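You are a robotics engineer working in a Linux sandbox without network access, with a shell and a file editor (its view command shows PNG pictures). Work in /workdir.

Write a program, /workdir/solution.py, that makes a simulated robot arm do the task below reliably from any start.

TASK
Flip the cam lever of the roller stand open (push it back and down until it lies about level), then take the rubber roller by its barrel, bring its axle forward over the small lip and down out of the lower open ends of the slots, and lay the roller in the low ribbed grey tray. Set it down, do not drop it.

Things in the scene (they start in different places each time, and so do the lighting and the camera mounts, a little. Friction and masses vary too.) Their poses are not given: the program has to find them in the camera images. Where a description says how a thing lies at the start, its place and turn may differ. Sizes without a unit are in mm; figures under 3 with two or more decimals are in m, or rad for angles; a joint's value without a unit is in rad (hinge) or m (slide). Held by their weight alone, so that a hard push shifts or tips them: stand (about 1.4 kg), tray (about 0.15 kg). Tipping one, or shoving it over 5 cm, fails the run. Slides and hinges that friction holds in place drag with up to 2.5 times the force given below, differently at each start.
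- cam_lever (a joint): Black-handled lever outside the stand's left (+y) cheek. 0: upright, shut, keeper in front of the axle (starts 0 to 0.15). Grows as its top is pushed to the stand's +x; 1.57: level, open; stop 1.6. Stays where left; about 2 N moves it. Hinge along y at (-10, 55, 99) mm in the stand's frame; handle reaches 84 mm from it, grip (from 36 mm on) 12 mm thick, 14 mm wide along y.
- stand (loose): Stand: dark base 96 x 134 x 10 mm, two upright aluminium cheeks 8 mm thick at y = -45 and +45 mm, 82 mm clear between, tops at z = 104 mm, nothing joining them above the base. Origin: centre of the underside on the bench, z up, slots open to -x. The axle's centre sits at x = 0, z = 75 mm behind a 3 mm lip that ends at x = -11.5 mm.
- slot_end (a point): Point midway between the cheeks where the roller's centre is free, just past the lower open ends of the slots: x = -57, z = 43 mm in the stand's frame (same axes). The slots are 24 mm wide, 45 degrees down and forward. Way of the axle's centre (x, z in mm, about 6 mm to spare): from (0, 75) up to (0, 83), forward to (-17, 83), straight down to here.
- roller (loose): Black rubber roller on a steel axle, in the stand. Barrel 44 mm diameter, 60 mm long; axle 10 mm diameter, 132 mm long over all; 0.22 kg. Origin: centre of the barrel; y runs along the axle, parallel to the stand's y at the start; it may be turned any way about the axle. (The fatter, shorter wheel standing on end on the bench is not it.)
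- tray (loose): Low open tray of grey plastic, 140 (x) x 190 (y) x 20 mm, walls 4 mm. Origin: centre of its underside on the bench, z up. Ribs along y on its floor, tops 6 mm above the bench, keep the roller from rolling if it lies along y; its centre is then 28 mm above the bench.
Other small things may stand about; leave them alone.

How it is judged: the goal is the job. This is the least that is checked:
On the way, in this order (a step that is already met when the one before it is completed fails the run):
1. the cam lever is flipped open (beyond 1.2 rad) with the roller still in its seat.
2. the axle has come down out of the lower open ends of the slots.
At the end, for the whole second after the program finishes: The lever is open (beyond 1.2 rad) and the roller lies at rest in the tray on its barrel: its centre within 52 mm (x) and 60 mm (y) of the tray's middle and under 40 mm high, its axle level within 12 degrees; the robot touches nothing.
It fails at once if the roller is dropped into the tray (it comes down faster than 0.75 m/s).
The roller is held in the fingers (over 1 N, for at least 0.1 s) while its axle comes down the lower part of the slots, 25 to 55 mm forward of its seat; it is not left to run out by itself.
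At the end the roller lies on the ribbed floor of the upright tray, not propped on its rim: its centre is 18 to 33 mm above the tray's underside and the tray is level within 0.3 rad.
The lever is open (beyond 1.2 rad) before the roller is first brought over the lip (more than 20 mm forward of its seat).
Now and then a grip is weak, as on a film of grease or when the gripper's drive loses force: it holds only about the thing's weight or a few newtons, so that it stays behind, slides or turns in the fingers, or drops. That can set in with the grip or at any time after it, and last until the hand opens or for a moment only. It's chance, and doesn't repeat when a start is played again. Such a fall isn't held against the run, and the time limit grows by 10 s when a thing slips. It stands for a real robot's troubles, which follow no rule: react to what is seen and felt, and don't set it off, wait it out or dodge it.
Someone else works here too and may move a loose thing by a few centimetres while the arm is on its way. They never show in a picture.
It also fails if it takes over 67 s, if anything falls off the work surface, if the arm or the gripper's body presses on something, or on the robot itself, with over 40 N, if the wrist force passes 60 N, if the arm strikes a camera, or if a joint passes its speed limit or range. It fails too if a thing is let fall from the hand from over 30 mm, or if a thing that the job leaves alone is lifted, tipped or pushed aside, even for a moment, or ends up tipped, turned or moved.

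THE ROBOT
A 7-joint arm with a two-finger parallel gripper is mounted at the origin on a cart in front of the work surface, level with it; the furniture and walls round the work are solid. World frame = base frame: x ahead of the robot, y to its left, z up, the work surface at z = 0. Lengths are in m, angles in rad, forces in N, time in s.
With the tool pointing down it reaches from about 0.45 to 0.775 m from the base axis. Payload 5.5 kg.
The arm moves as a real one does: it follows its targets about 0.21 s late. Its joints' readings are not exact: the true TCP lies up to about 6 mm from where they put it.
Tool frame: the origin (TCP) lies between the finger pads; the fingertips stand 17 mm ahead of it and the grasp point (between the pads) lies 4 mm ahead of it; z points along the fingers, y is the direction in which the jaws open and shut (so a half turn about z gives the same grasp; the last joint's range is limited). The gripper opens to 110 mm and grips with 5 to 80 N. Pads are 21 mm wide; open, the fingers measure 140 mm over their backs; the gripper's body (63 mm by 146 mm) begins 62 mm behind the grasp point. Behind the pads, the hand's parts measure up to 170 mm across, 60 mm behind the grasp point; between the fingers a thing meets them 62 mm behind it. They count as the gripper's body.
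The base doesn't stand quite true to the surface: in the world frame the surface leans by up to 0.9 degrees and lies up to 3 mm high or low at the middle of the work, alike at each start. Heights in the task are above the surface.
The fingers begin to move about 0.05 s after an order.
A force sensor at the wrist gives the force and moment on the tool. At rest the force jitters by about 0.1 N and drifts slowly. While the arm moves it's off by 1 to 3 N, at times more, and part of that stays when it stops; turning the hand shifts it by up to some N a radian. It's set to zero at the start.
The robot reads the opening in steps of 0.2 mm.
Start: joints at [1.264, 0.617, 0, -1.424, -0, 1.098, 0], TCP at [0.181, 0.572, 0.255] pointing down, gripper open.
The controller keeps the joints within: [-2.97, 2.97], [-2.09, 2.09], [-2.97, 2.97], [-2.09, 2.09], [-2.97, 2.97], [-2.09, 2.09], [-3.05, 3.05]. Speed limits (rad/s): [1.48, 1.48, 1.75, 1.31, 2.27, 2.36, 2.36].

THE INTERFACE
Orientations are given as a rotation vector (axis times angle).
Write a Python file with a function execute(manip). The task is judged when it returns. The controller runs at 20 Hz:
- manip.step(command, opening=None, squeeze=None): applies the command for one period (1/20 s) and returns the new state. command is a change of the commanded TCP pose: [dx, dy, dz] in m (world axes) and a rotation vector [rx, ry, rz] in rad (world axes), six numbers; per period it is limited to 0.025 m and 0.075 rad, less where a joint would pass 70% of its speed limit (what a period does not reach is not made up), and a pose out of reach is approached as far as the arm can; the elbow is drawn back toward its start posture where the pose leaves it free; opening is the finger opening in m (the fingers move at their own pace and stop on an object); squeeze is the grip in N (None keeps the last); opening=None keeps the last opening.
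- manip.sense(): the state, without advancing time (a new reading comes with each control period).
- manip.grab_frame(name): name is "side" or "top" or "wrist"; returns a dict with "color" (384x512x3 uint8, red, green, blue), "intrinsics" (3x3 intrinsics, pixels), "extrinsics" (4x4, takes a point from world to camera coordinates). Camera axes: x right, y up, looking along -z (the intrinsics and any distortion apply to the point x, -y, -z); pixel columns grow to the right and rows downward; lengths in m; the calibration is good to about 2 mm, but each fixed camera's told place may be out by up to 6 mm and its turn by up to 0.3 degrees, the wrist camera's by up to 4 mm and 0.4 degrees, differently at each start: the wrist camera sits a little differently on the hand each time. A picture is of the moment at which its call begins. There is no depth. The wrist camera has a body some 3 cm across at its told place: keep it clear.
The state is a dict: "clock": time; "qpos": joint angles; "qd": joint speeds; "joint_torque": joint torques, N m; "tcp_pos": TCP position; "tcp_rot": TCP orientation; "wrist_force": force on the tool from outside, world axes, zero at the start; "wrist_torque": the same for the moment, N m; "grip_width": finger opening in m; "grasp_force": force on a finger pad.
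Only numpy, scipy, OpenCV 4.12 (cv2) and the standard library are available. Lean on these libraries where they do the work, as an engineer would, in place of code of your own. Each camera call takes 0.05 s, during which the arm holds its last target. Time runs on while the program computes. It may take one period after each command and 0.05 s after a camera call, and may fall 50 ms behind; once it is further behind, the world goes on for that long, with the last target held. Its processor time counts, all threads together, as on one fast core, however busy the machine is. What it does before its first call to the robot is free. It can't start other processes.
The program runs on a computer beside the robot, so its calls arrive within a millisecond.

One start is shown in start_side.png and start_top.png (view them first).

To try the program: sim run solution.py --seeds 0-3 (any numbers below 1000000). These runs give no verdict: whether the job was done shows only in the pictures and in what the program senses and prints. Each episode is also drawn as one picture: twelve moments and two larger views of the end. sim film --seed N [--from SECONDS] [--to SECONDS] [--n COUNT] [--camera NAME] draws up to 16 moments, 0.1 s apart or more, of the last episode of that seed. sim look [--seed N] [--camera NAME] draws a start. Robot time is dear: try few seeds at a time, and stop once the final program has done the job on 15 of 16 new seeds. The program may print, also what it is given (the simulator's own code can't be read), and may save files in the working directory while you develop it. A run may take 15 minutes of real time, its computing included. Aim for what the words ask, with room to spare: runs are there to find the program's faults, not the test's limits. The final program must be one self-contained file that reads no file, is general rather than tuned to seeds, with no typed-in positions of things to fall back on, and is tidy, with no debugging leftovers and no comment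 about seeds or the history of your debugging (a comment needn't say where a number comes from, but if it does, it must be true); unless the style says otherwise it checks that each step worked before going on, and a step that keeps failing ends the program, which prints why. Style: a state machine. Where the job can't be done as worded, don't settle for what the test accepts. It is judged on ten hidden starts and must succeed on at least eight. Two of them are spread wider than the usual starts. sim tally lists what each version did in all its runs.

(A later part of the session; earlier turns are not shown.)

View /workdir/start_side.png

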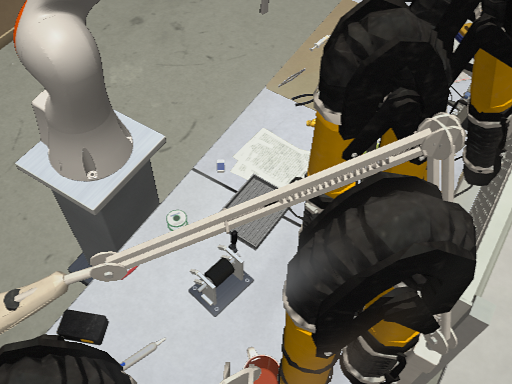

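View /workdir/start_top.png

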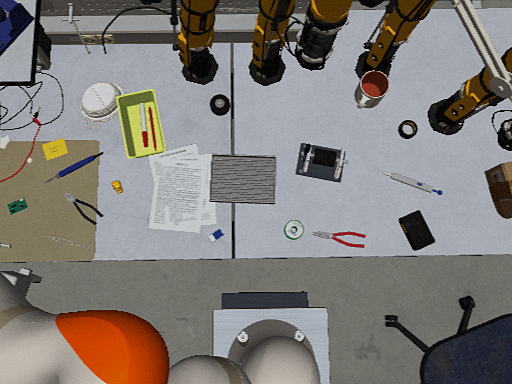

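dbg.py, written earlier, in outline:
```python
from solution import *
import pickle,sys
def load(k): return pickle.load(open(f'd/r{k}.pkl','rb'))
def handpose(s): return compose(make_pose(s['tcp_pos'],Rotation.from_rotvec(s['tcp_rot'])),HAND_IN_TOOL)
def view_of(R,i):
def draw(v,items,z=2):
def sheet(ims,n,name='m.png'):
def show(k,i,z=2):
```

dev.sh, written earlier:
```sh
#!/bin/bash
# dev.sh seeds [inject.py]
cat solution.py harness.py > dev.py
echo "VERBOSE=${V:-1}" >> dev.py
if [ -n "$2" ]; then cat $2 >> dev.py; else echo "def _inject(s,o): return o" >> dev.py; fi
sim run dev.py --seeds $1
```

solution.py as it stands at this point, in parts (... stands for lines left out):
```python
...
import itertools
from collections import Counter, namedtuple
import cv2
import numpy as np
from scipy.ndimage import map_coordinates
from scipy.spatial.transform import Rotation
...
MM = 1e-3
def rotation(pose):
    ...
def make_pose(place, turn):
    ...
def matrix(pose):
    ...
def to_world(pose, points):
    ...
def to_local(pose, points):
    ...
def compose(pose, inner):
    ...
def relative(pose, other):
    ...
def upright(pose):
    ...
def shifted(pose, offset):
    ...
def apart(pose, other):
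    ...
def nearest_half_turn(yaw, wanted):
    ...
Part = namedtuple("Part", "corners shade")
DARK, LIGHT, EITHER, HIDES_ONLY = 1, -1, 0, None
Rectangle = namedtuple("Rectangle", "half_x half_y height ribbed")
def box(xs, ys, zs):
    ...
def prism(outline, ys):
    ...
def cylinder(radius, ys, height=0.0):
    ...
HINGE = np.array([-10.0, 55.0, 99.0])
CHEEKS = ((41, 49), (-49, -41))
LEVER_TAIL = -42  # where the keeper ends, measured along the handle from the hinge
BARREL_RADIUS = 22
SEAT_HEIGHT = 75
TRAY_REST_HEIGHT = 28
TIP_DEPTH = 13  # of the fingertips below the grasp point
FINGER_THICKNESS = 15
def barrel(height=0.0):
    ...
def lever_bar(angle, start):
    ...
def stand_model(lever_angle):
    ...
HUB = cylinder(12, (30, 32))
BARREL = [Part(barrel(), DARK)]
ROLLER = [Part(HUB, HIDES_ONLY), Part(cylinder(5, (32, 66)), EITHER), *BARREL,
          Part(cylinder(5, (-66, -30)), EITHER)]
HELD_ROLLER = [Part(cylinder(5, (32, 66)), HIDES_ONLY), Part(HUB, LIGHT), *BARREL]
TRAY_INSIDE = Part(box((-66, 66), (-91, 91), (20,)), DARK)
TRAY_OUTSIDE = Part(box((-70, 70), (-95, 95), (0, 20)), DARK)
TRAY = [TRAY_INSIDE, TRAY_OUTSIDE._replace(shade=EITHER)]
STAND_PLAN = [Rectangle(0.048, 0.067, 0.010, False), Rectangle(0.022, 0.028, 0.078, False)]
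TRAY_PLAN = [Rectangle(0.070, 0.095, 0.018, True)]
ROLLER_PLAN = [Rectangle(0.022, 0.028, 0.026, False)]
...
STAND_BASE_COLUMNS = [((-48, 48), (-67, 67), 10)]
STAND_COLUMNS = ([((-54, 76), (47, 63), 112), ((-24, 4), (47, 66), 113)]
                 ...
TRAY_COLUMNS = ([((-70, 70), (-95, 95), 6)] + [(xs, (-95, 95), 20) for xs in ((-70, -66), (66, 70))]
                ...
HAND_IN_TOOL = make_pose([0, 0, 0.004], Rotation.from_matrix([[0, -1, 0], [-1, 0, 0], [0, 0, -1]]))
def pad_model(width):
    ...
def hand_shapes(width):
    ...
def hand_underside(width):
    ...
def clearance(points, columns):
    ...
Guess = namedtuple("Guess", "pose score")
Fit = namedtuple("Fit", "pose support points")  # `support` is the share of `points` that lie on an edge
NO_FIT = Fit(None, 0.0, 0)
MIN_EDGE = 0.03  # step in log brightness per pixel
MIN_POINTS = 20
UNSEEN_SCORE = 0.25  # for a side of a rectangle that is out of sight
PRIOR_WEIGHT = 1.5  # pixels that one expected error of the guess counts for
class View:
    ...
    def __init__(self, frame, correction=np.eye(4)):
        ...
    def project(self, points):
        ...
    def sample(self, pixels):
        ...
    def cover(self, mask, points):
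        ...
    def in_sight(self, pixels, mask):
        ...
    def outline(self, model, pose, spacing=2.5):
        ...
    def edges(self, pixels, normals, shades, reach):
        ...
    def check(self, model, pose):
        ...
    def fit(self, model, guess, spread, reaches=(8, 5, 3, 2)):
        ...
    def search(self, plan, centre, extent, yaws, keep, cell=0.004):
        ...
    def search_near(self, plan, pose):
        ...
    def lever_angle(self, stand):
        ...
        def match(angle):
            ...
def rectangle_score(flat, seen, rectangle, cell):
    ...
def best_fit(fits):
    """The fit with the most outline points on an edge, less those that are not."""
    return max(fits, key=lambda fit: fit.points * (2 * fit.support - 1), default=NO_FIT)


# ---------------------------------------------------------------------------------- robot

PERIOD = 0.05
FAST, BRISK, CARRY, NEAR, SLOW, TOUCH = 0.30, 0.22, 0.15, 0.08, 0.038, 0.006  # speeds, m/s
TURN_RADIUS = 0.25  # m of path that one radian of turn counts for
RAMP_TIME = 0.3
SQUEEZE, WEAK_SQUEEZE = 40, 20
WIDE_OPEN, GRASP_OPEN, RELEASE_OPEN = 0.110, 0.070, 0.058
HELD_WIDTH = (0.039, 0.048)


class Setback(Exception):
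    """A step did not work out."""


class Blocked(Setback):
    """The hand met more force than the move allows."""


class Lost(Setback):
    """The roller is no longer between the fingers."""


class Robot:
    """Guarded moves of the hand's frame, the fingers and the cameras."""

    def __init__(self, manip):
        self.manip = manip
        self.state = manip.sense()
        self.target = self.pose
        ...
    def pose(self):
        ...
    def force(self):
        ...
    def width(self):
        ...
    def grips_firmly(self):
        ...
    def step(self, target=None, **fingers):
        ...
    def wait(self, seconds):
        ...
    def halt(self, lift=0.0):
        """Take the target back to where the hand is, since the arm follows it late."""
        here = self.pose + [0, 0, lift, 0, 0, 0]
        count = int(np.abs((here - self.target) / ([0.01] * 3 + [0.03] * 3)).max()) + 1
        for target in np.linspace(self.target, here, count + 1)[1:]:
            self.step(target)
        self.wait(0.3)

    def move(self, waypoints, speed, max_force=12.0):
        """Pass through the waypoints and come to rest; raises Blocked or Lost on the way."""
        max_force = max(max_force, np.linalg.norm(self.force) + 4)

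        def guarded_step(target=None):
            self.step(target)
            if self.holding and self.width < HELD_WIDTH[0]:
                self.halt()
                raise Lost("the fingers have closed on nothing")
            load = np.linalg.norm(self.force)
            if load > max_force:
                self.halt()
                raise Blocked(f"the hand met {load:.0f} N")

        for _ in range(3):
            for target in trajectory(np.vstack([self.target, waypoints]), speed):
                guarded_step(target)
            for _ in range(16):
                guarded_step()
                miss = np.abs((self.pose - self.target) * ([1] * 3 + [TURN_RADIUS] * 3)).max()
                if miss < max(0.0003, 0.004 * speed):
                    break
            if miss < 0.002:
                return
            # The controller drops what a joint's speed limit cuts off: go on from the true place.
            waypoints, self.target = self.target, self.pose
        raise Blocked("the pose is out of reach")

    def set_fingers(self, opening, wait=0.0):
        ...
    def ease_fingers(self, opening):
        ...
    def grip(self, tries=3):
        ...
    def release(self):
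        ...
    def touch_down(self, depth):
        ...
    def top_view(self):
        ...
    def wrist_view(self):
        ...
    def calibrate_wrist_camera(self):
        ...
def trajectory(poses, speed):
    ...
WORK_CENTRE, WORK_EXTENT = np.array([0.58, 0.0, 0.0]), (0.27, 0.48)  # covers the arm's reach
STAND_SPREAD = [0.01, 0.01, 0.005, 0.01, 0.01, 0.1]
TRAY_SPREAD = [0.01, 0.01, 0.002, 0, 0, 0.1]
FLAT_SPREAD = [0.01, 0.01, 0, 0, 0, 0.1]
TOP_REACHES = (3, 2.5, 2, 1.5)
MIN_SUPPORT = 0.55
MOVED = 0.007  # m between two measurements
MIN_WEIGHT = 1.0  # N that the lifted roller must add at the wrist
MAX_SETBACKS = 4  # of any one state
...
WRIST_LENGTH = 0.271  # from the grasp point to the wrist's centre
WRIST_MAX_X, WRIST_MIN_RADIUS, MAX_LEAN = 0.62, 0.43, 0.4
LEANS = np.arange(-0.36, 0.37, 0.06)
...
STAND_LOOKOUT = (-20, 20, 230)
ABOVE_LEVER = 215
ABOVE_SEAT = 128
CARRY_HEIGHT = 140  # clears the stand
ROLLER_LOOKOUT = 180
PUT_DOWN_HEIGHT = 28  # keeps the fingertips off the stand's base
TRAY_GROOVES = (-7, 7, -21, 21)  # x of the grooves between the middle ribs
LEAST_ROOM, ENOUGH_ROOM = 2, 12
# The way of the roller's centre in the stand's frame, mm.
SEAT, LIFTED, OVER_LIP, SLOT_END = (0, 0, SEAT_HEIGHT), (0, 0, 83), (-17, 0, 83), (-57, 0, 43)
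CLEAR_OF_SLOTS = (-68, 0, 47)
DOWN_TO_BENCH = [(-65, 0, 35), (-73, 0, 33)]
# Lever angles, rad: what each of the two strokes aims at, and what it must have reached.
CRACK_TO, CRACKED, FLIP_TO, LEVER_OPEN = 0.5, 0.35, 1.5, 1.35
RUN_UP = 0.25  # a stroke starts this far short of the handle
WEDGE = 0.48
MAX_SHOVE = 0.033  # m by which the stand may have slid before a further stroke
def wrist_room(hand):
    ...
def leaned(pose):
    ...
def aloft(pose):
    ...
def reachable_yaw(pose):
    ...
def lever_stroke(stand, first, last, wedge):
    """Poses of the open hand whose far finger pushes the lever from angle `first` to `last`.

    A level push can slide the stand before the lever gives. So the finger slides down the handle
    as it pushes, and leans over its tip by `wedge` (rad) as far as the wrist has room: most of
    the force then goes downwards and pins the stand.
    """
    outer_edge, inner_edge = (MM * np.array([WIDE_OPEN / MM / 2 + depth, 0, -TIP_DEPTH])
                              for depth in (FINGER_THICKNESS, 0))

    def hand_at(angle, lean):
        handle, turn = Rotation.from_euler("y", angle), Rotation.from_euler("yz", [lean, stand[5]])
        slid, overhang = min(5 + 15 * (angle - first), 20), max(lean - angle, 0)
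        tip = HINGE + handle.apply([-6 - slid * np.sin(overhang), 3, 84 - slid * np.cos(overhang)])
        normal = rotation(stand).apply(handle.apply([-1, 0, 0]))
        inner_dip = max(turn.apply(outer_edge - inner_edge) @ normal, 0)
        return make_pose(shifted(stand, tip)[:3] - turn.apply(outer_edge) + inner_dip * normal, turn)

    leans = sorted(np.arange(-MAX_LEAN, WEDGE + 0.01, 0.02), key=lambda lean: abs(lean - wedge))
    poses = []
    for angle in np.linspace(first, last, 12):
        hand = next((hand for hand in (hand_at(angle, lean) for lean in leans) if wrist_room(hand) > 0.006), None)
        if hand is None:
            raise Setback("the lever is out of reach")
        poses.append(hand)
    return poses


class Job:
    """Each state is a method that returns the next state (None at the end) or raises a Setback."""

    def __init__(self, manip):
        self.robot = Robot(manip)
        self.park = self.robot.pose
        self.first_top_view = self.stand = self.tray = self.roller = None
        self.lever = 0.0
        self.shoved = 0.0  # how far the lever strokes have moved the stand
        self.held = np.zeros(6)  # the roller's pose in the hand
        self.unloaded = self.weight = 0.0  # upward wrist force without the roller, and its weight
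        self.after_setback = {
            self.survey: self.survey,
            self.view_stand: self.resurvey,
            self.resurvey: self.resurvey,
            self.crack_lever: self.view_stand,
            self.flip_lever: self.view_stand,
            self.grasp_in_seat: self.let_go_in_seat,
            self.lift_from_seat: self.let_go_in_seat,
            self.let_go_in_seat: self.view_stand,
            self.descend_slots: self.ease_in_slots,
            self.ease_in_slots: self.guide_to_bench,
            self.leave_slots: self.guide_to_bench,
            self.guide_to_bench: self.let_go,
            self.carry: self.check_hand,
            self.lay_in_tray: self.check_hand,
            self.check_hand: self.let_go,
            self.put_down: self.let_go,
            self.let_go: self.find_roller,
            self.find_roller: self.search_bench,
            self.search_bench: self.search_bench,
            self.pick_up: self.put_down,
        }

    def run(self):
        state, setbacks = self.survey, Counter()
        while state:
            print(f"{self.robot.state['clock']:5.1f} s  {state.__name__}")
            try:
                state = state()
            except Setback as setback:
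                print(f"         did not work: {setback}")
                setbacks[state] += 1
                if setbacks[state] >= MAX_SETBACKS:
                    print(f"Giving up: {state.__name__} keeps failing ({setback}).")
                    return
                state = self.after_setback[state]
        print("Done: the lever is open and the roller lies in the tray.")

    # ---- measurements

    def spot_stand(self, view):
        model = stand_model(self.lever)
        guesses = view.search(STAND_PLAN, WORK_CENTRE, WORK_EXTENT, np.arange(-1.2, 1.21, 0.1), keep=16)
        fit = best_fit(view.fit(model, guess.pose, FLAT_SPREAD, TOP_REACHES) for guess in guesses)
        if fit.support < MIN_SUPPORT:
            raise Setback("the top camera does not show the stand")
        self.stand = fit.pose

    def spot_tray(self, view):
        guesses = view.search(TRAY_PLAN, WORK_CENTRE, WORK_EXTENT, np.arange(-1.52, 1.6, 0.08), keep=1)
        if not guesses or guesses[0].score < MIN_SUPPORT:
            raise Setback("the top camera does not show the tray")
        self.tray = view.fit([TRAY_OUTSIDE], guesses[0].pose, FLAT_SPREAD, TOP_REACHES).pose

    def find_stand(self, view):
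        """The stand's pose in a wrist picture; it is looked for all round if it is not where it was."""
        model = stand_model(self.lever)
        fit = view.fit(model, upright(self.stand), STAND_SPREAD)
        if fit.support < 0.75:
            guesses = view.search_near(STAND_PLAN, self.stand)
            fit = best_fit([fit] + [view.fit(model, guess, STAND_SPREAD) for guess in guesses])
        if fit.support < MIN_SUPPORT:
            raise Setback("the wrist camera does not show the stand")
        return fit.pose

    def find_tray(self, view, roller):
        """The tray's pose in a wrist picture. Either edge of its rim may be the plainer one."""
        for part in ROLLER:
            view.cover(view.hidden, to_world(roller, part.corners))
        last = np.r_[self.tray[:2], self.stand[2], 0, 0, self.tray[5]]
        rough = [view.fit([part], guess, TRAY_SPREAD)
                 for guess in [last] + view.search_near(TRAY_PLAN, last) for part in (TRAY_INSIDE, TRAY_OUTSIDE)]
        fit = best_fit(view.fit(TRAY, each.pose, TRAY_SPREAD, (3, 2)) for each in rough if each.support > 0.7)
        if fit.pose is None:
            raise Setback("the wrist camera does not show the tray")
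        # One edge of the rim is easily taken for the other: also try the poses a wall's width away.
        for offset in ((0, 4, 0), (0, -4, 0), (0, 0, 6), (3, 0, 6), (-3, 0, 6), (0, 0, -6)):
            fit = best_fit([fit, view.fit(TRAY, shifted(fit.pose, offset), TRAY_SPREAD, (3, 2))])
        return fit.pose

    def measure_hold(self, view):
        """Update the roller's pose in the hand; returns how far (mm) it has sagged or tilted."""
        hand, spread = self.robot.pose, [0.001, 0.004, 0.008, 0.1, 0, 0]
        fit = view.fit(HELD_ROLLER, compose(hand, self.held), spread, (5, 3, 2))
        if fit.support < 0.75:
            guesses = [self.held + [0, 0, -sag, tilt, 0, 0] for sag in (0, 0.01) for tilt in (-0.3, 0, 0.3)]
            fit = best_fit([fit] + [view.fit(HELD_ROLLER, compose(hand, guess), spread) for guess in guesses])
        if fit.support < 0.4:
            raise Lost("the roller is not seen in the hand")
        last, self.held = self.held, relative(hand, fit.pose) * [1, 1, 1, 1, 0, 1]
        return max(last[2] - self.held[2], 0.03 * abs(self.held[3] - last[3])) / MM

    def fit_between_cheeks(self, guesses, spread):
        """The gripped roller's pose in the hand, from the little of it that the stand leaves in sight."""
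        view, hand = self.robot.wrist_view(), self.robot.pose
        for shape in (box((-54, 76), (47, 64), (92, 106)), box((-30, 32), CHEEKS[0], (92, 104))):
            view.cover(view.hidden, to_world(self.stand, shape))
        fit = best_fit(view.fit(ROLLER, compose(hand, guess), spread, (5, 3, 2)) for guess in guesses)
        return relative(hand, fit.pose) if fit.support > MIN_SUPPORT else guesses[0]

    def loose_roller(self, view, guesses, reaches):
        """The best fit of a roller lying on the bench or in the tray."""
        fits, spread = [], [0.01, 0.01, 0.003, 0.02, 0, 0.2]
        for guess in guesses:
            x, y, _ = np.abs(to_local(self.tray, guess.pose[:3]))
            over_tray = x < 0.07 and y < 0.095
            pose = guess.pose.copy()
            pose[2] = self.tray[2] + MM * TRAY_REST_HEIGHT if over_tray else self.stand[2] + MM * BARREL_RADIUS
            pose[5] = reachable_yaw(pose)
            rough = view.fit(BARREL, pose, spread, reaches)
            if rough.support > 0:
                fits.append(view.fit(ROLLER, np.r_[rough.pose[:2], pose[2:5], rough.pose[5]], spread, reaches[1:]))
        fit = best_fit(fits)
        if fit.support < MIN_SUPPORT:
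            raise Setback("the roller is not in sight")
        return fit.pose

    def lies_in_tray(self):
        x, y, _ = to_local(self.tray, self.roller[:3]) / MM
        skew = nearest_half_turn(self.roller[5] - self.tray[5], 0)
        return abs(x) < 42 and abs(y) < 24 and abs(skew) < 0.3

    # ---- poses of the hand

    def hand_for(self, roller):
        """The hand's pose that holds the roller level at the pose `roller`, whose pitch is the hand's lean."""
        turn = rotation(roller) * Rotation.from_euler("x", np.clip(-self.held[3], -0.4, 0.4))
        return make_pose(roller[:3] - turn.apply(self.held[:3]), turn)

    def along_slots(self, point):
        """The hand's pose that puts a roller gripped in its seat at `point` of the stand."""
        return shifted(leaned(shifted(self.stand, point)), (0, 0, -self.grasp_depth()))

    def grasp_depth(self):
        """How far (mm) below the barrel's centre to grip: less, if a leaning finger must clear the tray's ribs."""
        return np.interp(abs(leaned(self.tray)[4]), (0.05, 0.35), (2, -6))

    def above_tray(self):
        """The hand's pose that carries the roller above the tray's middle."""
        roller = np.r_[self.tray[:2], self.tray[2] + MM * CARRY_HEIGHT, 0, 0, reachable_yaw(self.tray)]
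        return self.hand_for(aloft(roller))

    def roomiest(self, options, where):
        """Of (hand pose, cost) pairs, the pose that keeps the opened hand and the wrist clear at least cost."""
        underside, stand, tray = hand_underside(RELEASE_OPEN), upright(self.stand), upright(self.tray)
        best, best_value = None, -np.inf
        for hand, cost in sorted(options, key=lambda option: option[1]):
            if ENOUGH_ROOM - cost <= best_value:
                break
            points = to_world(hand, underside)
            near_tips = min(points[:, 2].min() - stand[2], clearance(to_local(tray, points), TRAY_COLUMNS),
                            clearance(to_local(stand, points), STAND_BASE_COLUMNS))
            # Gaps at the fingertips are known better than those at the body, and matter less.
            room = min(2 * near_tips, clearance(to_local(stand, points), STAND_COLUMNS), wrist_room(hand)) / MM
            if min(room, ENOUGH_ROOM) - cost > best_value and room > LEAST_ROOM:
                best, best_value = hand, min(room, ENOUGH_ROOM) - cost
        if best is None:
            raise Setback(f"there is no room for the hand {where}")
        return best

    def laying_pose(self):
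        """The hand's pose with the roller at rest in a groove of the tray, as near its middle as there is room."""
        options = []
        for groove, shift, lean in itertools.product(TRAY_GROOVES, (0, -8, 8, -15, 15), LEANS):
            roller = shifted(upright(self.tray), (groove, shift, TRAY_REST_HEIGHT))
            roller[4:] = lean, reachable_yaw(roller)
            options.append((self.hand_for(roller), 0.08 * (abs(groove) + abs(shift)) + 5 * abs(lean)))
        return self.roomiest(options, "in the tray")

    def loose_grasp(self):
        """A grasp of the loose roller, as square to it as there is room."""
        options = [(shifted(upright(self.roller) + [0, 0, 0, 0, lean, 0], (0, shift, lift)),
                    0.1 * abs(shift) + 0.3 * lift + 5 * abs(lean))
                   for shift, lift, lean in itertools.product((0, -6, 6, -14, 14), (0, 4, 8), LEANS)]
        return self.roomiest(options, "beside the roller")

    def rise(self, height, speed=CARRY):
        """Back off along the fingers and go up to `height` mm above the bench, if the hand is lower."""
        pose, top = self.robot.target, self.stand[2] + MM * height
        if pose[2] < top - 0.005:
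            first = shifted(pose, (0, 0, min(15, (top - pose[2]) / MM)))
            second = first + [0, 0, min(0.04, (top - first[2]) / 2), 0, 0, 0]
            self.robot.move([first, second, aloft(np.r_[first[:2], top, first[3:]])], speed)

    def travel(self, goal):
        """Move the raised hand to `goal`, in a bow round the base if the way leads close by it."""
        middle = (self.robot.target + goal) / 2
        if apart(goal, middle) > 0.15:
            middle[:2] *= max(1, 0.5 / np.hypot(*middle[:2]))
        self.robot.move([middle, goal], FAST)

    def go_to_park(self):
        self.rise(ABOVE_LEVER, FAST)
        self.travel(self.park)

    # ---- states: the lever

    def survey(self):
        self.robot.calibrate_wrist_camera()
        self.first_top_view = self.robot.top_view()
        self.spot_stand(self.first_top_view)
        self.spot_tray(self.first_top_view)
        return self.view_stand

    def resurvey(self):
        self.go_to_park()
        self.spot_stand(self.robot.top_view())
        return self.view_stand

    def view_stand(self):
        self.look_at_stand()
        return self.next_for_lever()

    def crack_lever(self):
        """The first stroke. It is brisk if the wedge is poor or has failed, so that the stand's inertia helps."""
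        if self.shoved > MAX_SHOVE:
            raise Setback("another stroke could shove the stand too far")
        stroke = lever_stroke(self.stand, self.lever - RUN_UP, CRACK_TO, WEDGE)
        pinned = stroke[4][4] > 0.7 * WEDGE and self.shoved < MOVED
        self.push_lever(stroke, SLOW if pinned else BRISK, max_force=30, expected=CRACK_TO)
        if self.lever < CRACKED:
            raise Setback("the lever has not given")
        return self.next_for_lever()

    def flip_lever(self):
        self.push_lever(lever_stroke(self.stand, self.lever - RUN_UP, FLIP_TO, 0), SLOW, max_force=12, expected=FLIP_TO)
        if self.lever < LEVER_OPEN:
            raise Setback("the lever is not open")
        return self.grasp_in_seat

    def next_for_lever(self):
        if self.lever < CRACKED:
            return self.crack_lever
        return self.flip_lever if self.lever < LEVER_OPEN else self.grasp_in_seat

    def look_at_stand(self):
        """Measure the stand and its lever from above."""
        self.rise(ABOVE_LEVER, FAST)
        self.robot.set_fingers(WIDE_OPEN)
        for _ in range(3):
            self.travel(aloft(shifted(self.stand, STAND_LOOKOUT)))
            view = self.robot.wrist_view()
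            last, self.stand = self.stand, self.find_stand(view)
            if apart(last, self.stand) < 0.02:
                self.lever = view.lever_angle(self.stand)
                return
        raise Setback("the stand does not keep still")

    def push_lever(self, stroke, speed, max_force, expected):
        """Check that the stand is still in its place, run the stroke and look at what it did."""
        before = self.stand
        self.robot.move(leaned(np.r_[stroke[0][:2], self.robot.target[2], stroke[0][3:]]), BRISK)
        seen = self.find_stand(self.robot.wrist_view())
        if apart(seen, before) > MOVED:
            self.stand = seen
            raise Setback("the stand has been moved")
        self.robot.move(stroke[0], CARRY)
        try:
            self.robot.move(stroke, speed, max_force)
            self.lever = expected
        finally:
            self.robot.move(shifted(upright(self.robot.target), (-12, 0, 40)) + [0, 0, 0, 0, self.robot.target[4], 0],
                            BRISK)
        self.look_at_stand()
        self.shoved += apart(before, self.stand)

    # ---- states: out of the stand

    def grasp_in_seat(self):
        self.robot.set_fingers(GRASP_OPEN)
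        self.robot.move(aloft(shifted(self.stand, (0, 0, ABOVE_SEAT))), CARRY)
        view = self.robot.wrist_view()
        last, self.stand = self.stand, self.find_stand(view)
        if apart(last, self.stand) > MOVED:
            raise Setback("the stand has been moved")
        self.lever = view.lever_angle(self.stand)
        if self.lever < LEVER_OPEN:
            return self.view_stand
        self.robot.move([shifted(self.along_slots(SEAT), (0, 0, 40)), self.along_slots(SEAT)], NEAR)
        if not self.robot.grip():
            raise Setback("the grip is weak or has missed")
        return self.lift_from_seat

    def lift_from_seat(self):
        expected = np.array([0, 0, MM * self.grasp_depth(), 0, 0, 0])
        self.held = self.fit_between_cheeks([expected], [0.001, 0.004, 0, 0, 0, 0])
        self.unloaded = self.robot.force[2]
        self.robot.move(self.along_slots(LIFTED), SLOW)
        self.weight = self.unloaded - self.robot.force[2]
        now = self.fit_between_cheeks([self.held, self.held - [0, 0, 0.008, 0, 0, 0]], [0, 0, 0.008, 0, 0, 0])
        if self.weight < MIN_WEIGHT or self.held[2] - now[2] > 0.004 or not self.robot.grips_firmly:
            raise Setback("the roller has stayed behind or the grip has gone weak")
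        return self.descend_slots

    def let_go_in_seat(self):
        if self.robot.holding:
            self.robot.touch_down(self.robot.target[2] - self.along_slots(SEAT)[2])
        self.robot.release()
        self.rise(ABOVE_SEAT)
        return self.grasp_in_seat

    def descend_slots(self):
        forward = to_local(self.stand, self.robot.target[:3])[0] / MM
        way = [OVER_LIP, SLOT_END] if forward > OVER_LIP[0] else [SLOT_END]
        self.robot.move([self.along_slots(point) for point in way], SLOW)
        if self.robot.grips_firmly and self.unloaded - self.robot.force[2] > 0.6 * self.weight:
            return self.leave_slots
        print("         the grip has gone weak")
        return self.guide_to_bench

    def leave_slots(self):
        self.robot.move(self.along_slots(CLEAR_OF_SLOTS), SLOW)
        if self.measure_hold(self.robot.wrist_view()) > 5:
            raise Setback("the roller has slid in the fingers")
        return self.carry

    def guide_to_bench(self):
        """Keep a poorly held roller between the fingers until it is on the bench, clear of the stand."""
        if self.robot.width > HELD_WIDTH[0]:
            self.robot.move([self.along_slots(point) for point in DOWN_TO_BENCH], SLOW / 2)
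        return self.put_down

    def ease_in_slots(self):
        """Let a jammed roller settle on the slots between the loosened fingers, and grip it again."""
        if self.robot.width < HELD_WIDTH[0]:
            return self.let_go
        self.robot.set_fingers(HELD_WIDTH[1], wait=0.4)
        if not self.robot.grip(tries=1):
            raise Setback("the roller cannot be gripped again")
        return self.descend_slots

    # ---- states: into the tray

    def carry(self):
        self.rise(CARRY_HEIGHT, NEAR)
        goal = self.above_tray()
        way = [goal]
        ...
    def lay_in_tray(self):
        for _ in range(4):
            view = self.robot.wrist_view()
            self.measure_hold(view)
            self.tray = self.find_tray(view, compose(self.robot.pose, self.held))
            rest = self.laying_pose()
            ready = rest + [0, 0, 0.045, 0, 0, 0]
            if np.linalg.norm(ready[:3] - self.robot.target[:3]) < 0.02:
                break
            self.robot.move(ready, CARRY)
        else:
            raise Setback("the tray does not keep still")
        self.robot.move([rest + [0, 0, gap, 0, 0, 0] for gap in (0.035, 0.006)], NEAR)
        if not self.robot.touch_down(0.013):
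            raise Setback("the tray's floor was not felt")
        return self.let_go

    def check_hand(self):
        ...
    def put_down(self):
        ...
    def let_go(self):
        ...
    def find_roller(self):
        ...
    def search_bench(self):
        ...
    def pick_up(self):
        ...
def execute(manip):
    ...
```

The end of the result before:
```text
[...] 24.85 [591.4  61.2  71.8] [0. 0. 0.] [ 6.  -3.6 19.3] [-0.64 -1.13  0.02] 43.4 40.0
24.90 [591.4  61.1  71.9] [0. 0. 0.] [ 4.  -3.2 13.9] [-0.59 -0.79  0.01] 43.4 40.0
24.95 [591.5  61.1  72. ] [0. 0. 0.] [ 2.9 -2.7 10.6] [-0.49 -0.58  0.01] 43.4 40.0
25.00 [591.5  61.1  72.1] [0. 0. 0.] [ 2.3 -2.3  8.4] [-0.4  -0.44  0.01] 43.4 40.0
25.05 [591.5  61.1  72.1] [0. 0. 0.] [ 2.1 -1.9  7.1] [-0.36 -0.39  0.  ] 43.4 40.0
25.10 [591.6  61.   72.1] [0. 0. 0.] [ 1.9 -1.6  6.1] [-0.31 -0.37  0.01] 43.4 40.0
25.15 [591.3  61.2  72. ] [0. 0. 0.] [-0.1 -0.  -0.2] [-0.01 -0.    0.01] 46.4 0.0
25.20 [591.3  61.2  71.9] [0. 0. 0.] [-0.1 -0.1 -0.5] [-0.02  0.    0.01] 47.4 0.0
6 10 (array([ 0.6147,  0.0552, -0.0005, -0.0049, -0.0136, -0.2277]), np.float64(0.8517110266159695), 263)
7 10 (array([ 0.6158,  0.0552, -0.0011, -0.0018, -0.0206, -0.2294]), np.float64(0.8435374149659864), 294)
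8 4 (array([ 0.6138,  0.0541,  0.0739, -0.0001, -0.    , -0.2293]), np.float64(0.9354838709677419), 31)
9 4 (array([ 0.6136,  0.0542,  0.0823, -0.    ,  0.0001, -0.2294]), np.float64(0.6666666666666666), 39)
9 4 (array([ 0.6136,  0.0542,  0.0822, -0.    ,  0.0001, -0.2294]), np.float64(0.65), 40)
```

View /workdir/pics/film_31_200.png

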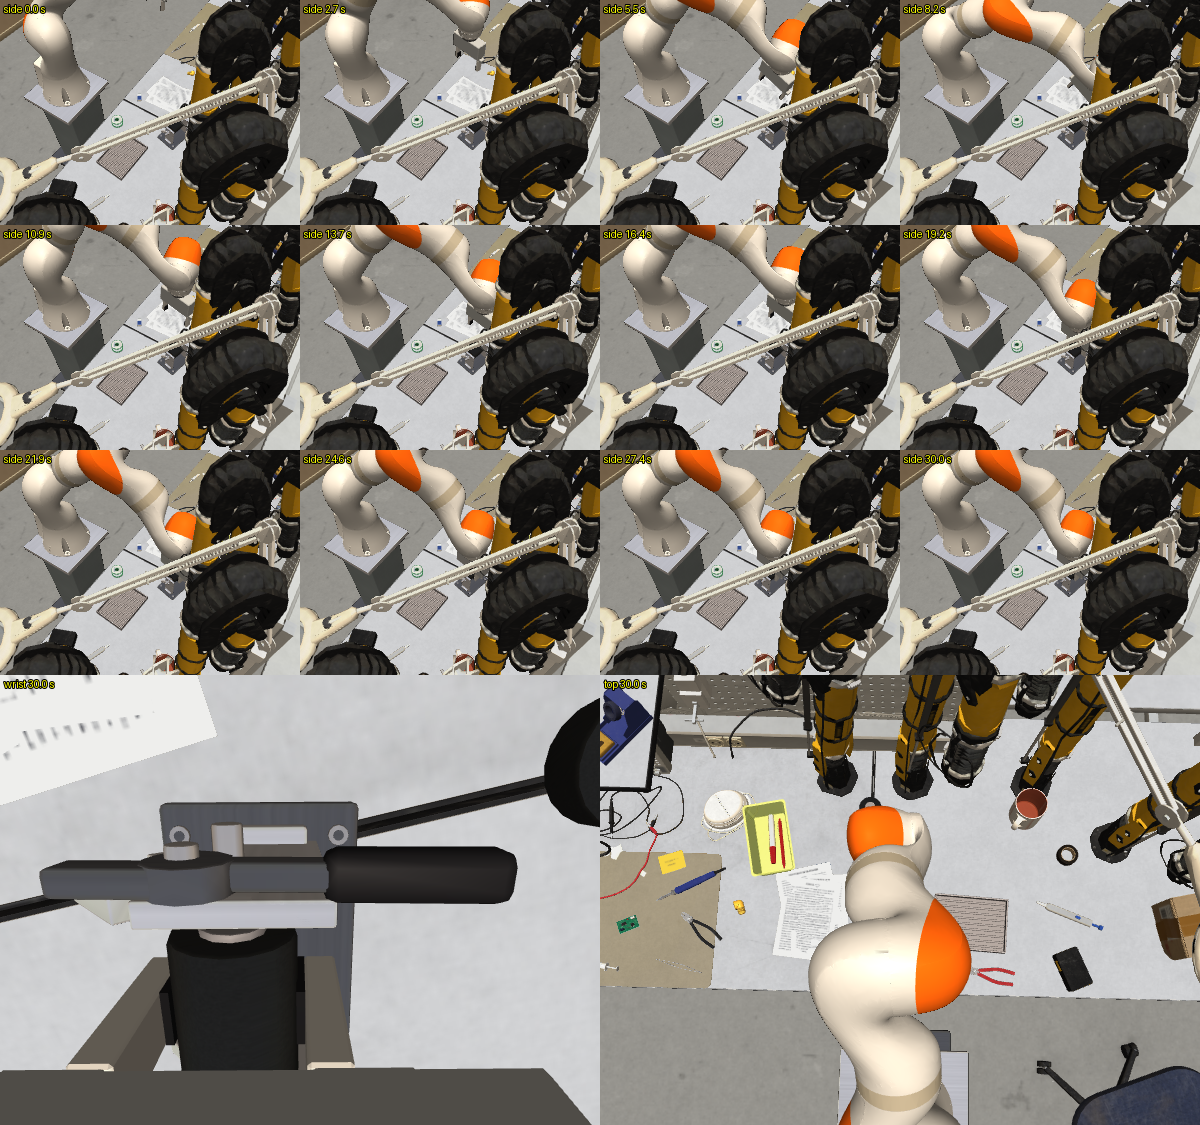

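```bash
cd /workdir && cat > t12.py <<'E'
from dbg import *
for k in range(2,28):
    R=load(k);S=R['steps']
    # descend: first stretch while holding with forward+down commands
    idx=[i for i,(s,c,o) in enumerate(S) if s['grasp_force']>5 and 0.039<s['grip_width']<0.048 and np.hypot(*c[:2])>2e-4 and abs(c[2])<1.5e-4]
    if not idx: continue
    i0=idx[0];f0=np.mean([S[i][0]['wrist_force'] for i in range(i0-3,i0)],0)
    un=S[i0-19][0]['wrist_force']
    D=np.array([S[i][0]['wrist_force']-f0 for i in range(i0,min(i0+60,len(S)))])
    print(k,'%.1f'%S[i0][0]['clock'],'weight %.1f'%(un[2]-f0[2]),'hor %.1f'%np.hypot(D[:,0],D[:,1]).max(),'z %.1f %.1f'%(D[:,2].min(),D[:,2].max()),'norm %.1f'%np.linalg.norm(D,axis=1).max(),'g %.0f'%min(S[i][0]['grasp_force'] for i in range(i0,min(i0+60,len(S)))))
E
python3 t12.py
```

```text
2 14.3 weight 2.7 hor 1.1 z -0.4 0.5 norm 1.2 g 40
3 15.1 weight 2.8 hor 1.8 z -0.6 0.8 norm 1.8 g 32
4 14.4 weight 2.5 hor 1.1 z -1.0 0.7 norm 1.1 g 40
5 20.4 weight 3.8 hor 0.9 z -0.6 1.1 norm 1.2 g 40
6 14.5 weight 2.0 hor 1.2 z -1.0 0.8 norm 1.4 g 40
7 20.5 weight 2.3 hor 1.2 z -0.8 0.6 norm 1.2 g 40
8 14.8 weight 1.7 hor 1.1 z -0.9 0.7 norm 1.3 g 40
9 15.3 weight 2.4 hor 1.2 z -0.2 0.8 norm 1.4 g 40
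10 15.1 weight 3.2 hor 1.0 z -0.7 1.4 norm 1.6 g 40
11 15.3 weight 2.5 hor 1.2 z -0.3 0.8 norm 1.3 g 40
15 14.6 weight 2.8 hor 1.5 z -1.0 0.6 norm 1.6 g 40
16 15.4 weight 2.2 hor 1.2 z -0.9 1.0 norm 1.4 g 40
17 14.5 weight 2.2 hor 1.0 z -1.1 0.7 norm 1.1 g 40
18 24.0 weight 3.2 hor 1.0 z -0.6 1.1 norm 1.3 g 40
19 23.5 weight 2.1 hor 1.2 z -0.9 0.7 norm 1.2 g 40
20 23.5 weight 2.7 hor 0.9 z -0.3 1.3 norm 1.3 g 40
23 26.9 weight 2.3 hor 1.0 z -0.9 0.7 norm 1.1 g 40
24 22.7 weight 1.7 hor 1.3 z -0.6 0.8 norm 1.4 g 40
25 21.5 weight 2.7 hor 1.1 z -0.9 0.8 norm 1.3 g 40
26 21.9 weight 3.2 hor 14.0 z -0.2 53.9 norm 55.6 g 0
27 21.8 weight 1.9 hor 1.4 z -0.8 1.0 norm 1.5 g 40
```

```bash
cd /workdir && python3 - <<'E'
s=open('solution.py').read()
def rep(a,b):
    global s
    assert s.count(a)==1,a
    s=s.replace(a,b)
def between(a,b,new):
    global s
    i=s.index(a);j=s.index(b,i)
    s=s[:i]+new+s[j:]
rep("FAST, BRISK, CARRY, NEAR, SLOW, TOUCH = 0.30, 0.22, 0.15, 0.08, 0.038, 0.006","FAST, BRISK, CARRY, NEAR, SLOW, GENTLE, TOUCH = 0.30, 0.22, 0.15, 0.08, 0.038, 0.028, 0.006")
rep("HELD_WIDTH = (0.039, 0.048)\n","HELD_WIDTH = (0.039, 0.048)\nSNAG_FORCE = 3.0  # N by which the load may change in a wary move\n")
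rep('''    def move(self, waypoints, speed, max_force=12.0):
        """Pass through the waypoints and come to rest; raises Blocked or Lost on the way."""
        max_force = max(max_force, np.linalg.norm(self.force) + 4)

        def guarded_step(target=None):
            self.step(target)
            if self.holding and self.width < HELD_WIDTH[0]:
                self.halt()
                raise Lost("the fingers have closed on nothing")
            load = np.linalg.norm(self.force)
            if load > max_force:
                self.halt()
                raise Blocked(f"the hand met {load:.0f} N")
''','''    def move(self, waypoints, speed, max_force=12.0, wary=False):
        """Pass through the waypoints and come to rest, or halt and raise a Setback on the way.

        A wary move also halts as soon as the grip weakens or the load changes a little.
        """
        first_force = self.force
        max_force = max(max_force, np.linalg.norm(first_force) + 4)

        def trouble():
            if self.holding and self.width < HELD_WIDTH[0]:
                return "the fingers have closed on nothing"
            if np.linalg.norm(self.force) > max_force:
                return f"the hand met {np.linalg.norm(self.force):.0f} N"
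            if wary and not self.grips_firmly:
                return "the grip has gone weak"
            if wary and np.linalg.norm(self.force - first_force) > SNAG_FORCE:
                return "the roller has caught on something"
            return None

        def guarded_step(target=None):
            self.step(target)
            reason = trouble()
            if reason:
                self.halt()
                raise Setback(reason)
''')
between("class Blocked(Setback)","class Robot:","")
rep('raise Blocked("the pose is out of reach")','raise Setback("the pose is out of reach")')
rep('raise Lost("the roller is not seen in the hand")','raise Setback("the roller is not seen in the hand")')
rep("            self.descend_slots: self.ease_in_slots,\n            self.ease_in_slots: self.guide_to_bench,\n","            self.descend_slots: self.regrip_in_slots,\n            self.regrip_in_slots: self.guide_to_bench,\n")
rep("CLEAR_OF_SLOTS = ","""LIP_END, LAST_REGRIP = -11.5, -40  # x between which the roller can rest on the slots' slope
SLOT_PLAY = 8  # how far it then lies below that way
CLEAR_OF_SLOTS = """)
between("    def descend_slots(self):","    def leave_slots",'''    def descend_slots(self):
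        way = [point for point in (OVER_LIP, SLOT_END) if point[0] < self.place_in_slots()]
        self.robot.move([self.along_slots(point) for point in way], GENTLE, wary=True)
        if self.unloaded - self.robot.force[2] < 0.6 * self.weight:
            raise Setback("the hand no longer bears the roller")
        return self.leave_slots

    def regrip_in_slots(self):
        """Let the roller settle between the loosened fingers and take hold of it afresh."""
        x = self.place_in_slots()
        if x < LAST_REGRIP or self.robot.width < HELD_WIDTH[0]:
            return self.guide_to_bench
        self.robot.set_fingers(HELD_WIDTH[1], wait=0.2)
        if x > LIP_END:
            self.robot.move(self.along_slots(LIFTED), GENTLE)
            return self.let_go_in_seat
        z = np.interp(x, (SLOT_END[0], OVER_LIP[0]), (SLOT_END[2], OVER_LIP[2]))
        self.robot.move(self.along_slots((x, 0, z - SLOT_PLAY)), GENTLE)
        if not self.robot.grip(tries=2):
            raise Setback("the roller cannot be gripped again")
        self.robot.move(self.along_slots((x, 0, z)), GENTLE)
        return self.descend_slots

''')
between("    def ease_in_slots(self):","    # ---- states: into the tray","")
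rep('''    def grasp_depth(self):''','''    def place_in_slots(self):
        """The hand's x (mm) in the stand's frame."""
        return to_local(self.stand, shifted(self.robot.target, (0, 0, self.grasp_depth()))[:3])[0] / MM

    def grasp_depth(self):''')
rep("for gap in (0.035, 0.006)], NEAR)","for gap in (0.035, 0.006)], SLOW)")
rep("DOWN_TO_BENCH], SLOW / 2)","DOWN_TO_BENCH], GENTLE)")
open('solution.py','w').write(s)
E
grep -n "Blocked\|Lost" solution.py; cat inj_a.py inj_b.py
cat > inj_s.py <<'E'
# loosen the fingers for a moment at given places in the slots (stands in for a slip)
_T={'at':[-2.0,-24.0],'n':0}
def _inject(s,o):
    j=_JOB[0] if _JOB else None
    if j is None or j.stand is None: return o
    if _T['n']>0:
        _T['n']-=1
        return o if o is not None else (0.0 if _T['n']==0 and j.robot.holding else None)
    import sys
    f=sys._getframe(); names=[]
    while f: names.append(f.f_code.co_name); f=f.f_back
    if 'descend_slots' in names and 'halt' not in names and _T['at'] and j.place_in_slots()<_T['at'][0]-5:
        print('   INJECT at',_T['at'].pop(0)); _T['n']=5; return 0.0448
    return o
E
V=0 ./dev.sh 200 inj_s.py
```

```text
def _inject(s,o): return o
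# pretend the grip is weak at the slot's end, then leave the roller skewed somewhere else and forget where
_ds=Job.descend_slots
def descend_slots(self):
    _ds(self); return self.guide_to_bench
Job.descend_slots=descend_slots
_carry=Job.carry; _n=[0]
def carry(self):
    _n[0]+=1
    if _n[0]>1: return _carry(self)
    self.rise(140)
    p=np.array([.52,-.16 if self.stand[1]>0 else .15,.14,0,0,0.6]) if False else np.r_[(self.stand[:2]+self.tray[:2])/2+[-.02,0],.14,0,0,.7]
    self.robot.move(p,CARRY); self.robot.move(p-[0,0,.108,0,0,0],NEAR); self.robot.touch_down(.012); self.robot.release(); self.rise(140)
    self.roller=upright(self.robot.pose); return self.search_bench
Job.carry=carry
Job.view_stand=Job.view_stand
_st={'n':0}
def _inject(s,o):
    j=_JOB[0]
    if j.robot.holding and j.robot.pose[2]>.13 and apart(j.robot.pose,j.stand)>.15 and _st['n']==0: _st['n']=1
    if 0<_st['n']<5: _st['n']+=1; return 0.05
    if _st['n']==5: _st['n']=6; return 0.0
    return o
seed 200: ran (58.36 s, 1.16 s of it while the program computed)
  peaks (forces smoothed over 0.04 s; joint_speed as a share of its limit): {'wrist_N': 12.72, 'joint_speed': 0.57}
  printed:
      0.0 s  survey
      0.0 s  view_stand
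      3.6 s  crack_lever
     10.0 s  flip_lever
     17.2 s  grasp_in_seat
     20.8 s  lift_from_seat
     21.6 s  descend_slots
       INJECT at -2.0
             did not work: the grip has gone weak
     22.5 s  regrip_in_slots
     23.5 s  let_go_in_seat
     25.1 s  grasp_in_seat
     27.6 s  lift_from_seat
     28.5 s  descend_slots
       INJECT at -24.0
             did not work: the grip has gone weak
     30.4 s  regrip_in_slots
     33.6 s  descend_slots
     35.6 s  leave_slots
             did not work: the roller has slid in the fingers
     36.5 s  guide_to_bench
     37.7 s  put_down
     38.1 s  let_go
     38.7 s  find_roller
     40.4 s  pick_up
     45.4 s  carry
     49.7 s  lay_in_tray
     54.5 s  let_go
     55.1 s  find_roller
    Done: the lever is open and the roller lies in the tray.
    cam [-1.6  0.4 -0.1] lever 1.56 final [-0.0072 -0.0003  0.0251 -0.0007  0.      0.0322]
    rec 28
seed 200 drawn, picture: /workdir/pics/film_32_200.png
1 run
```

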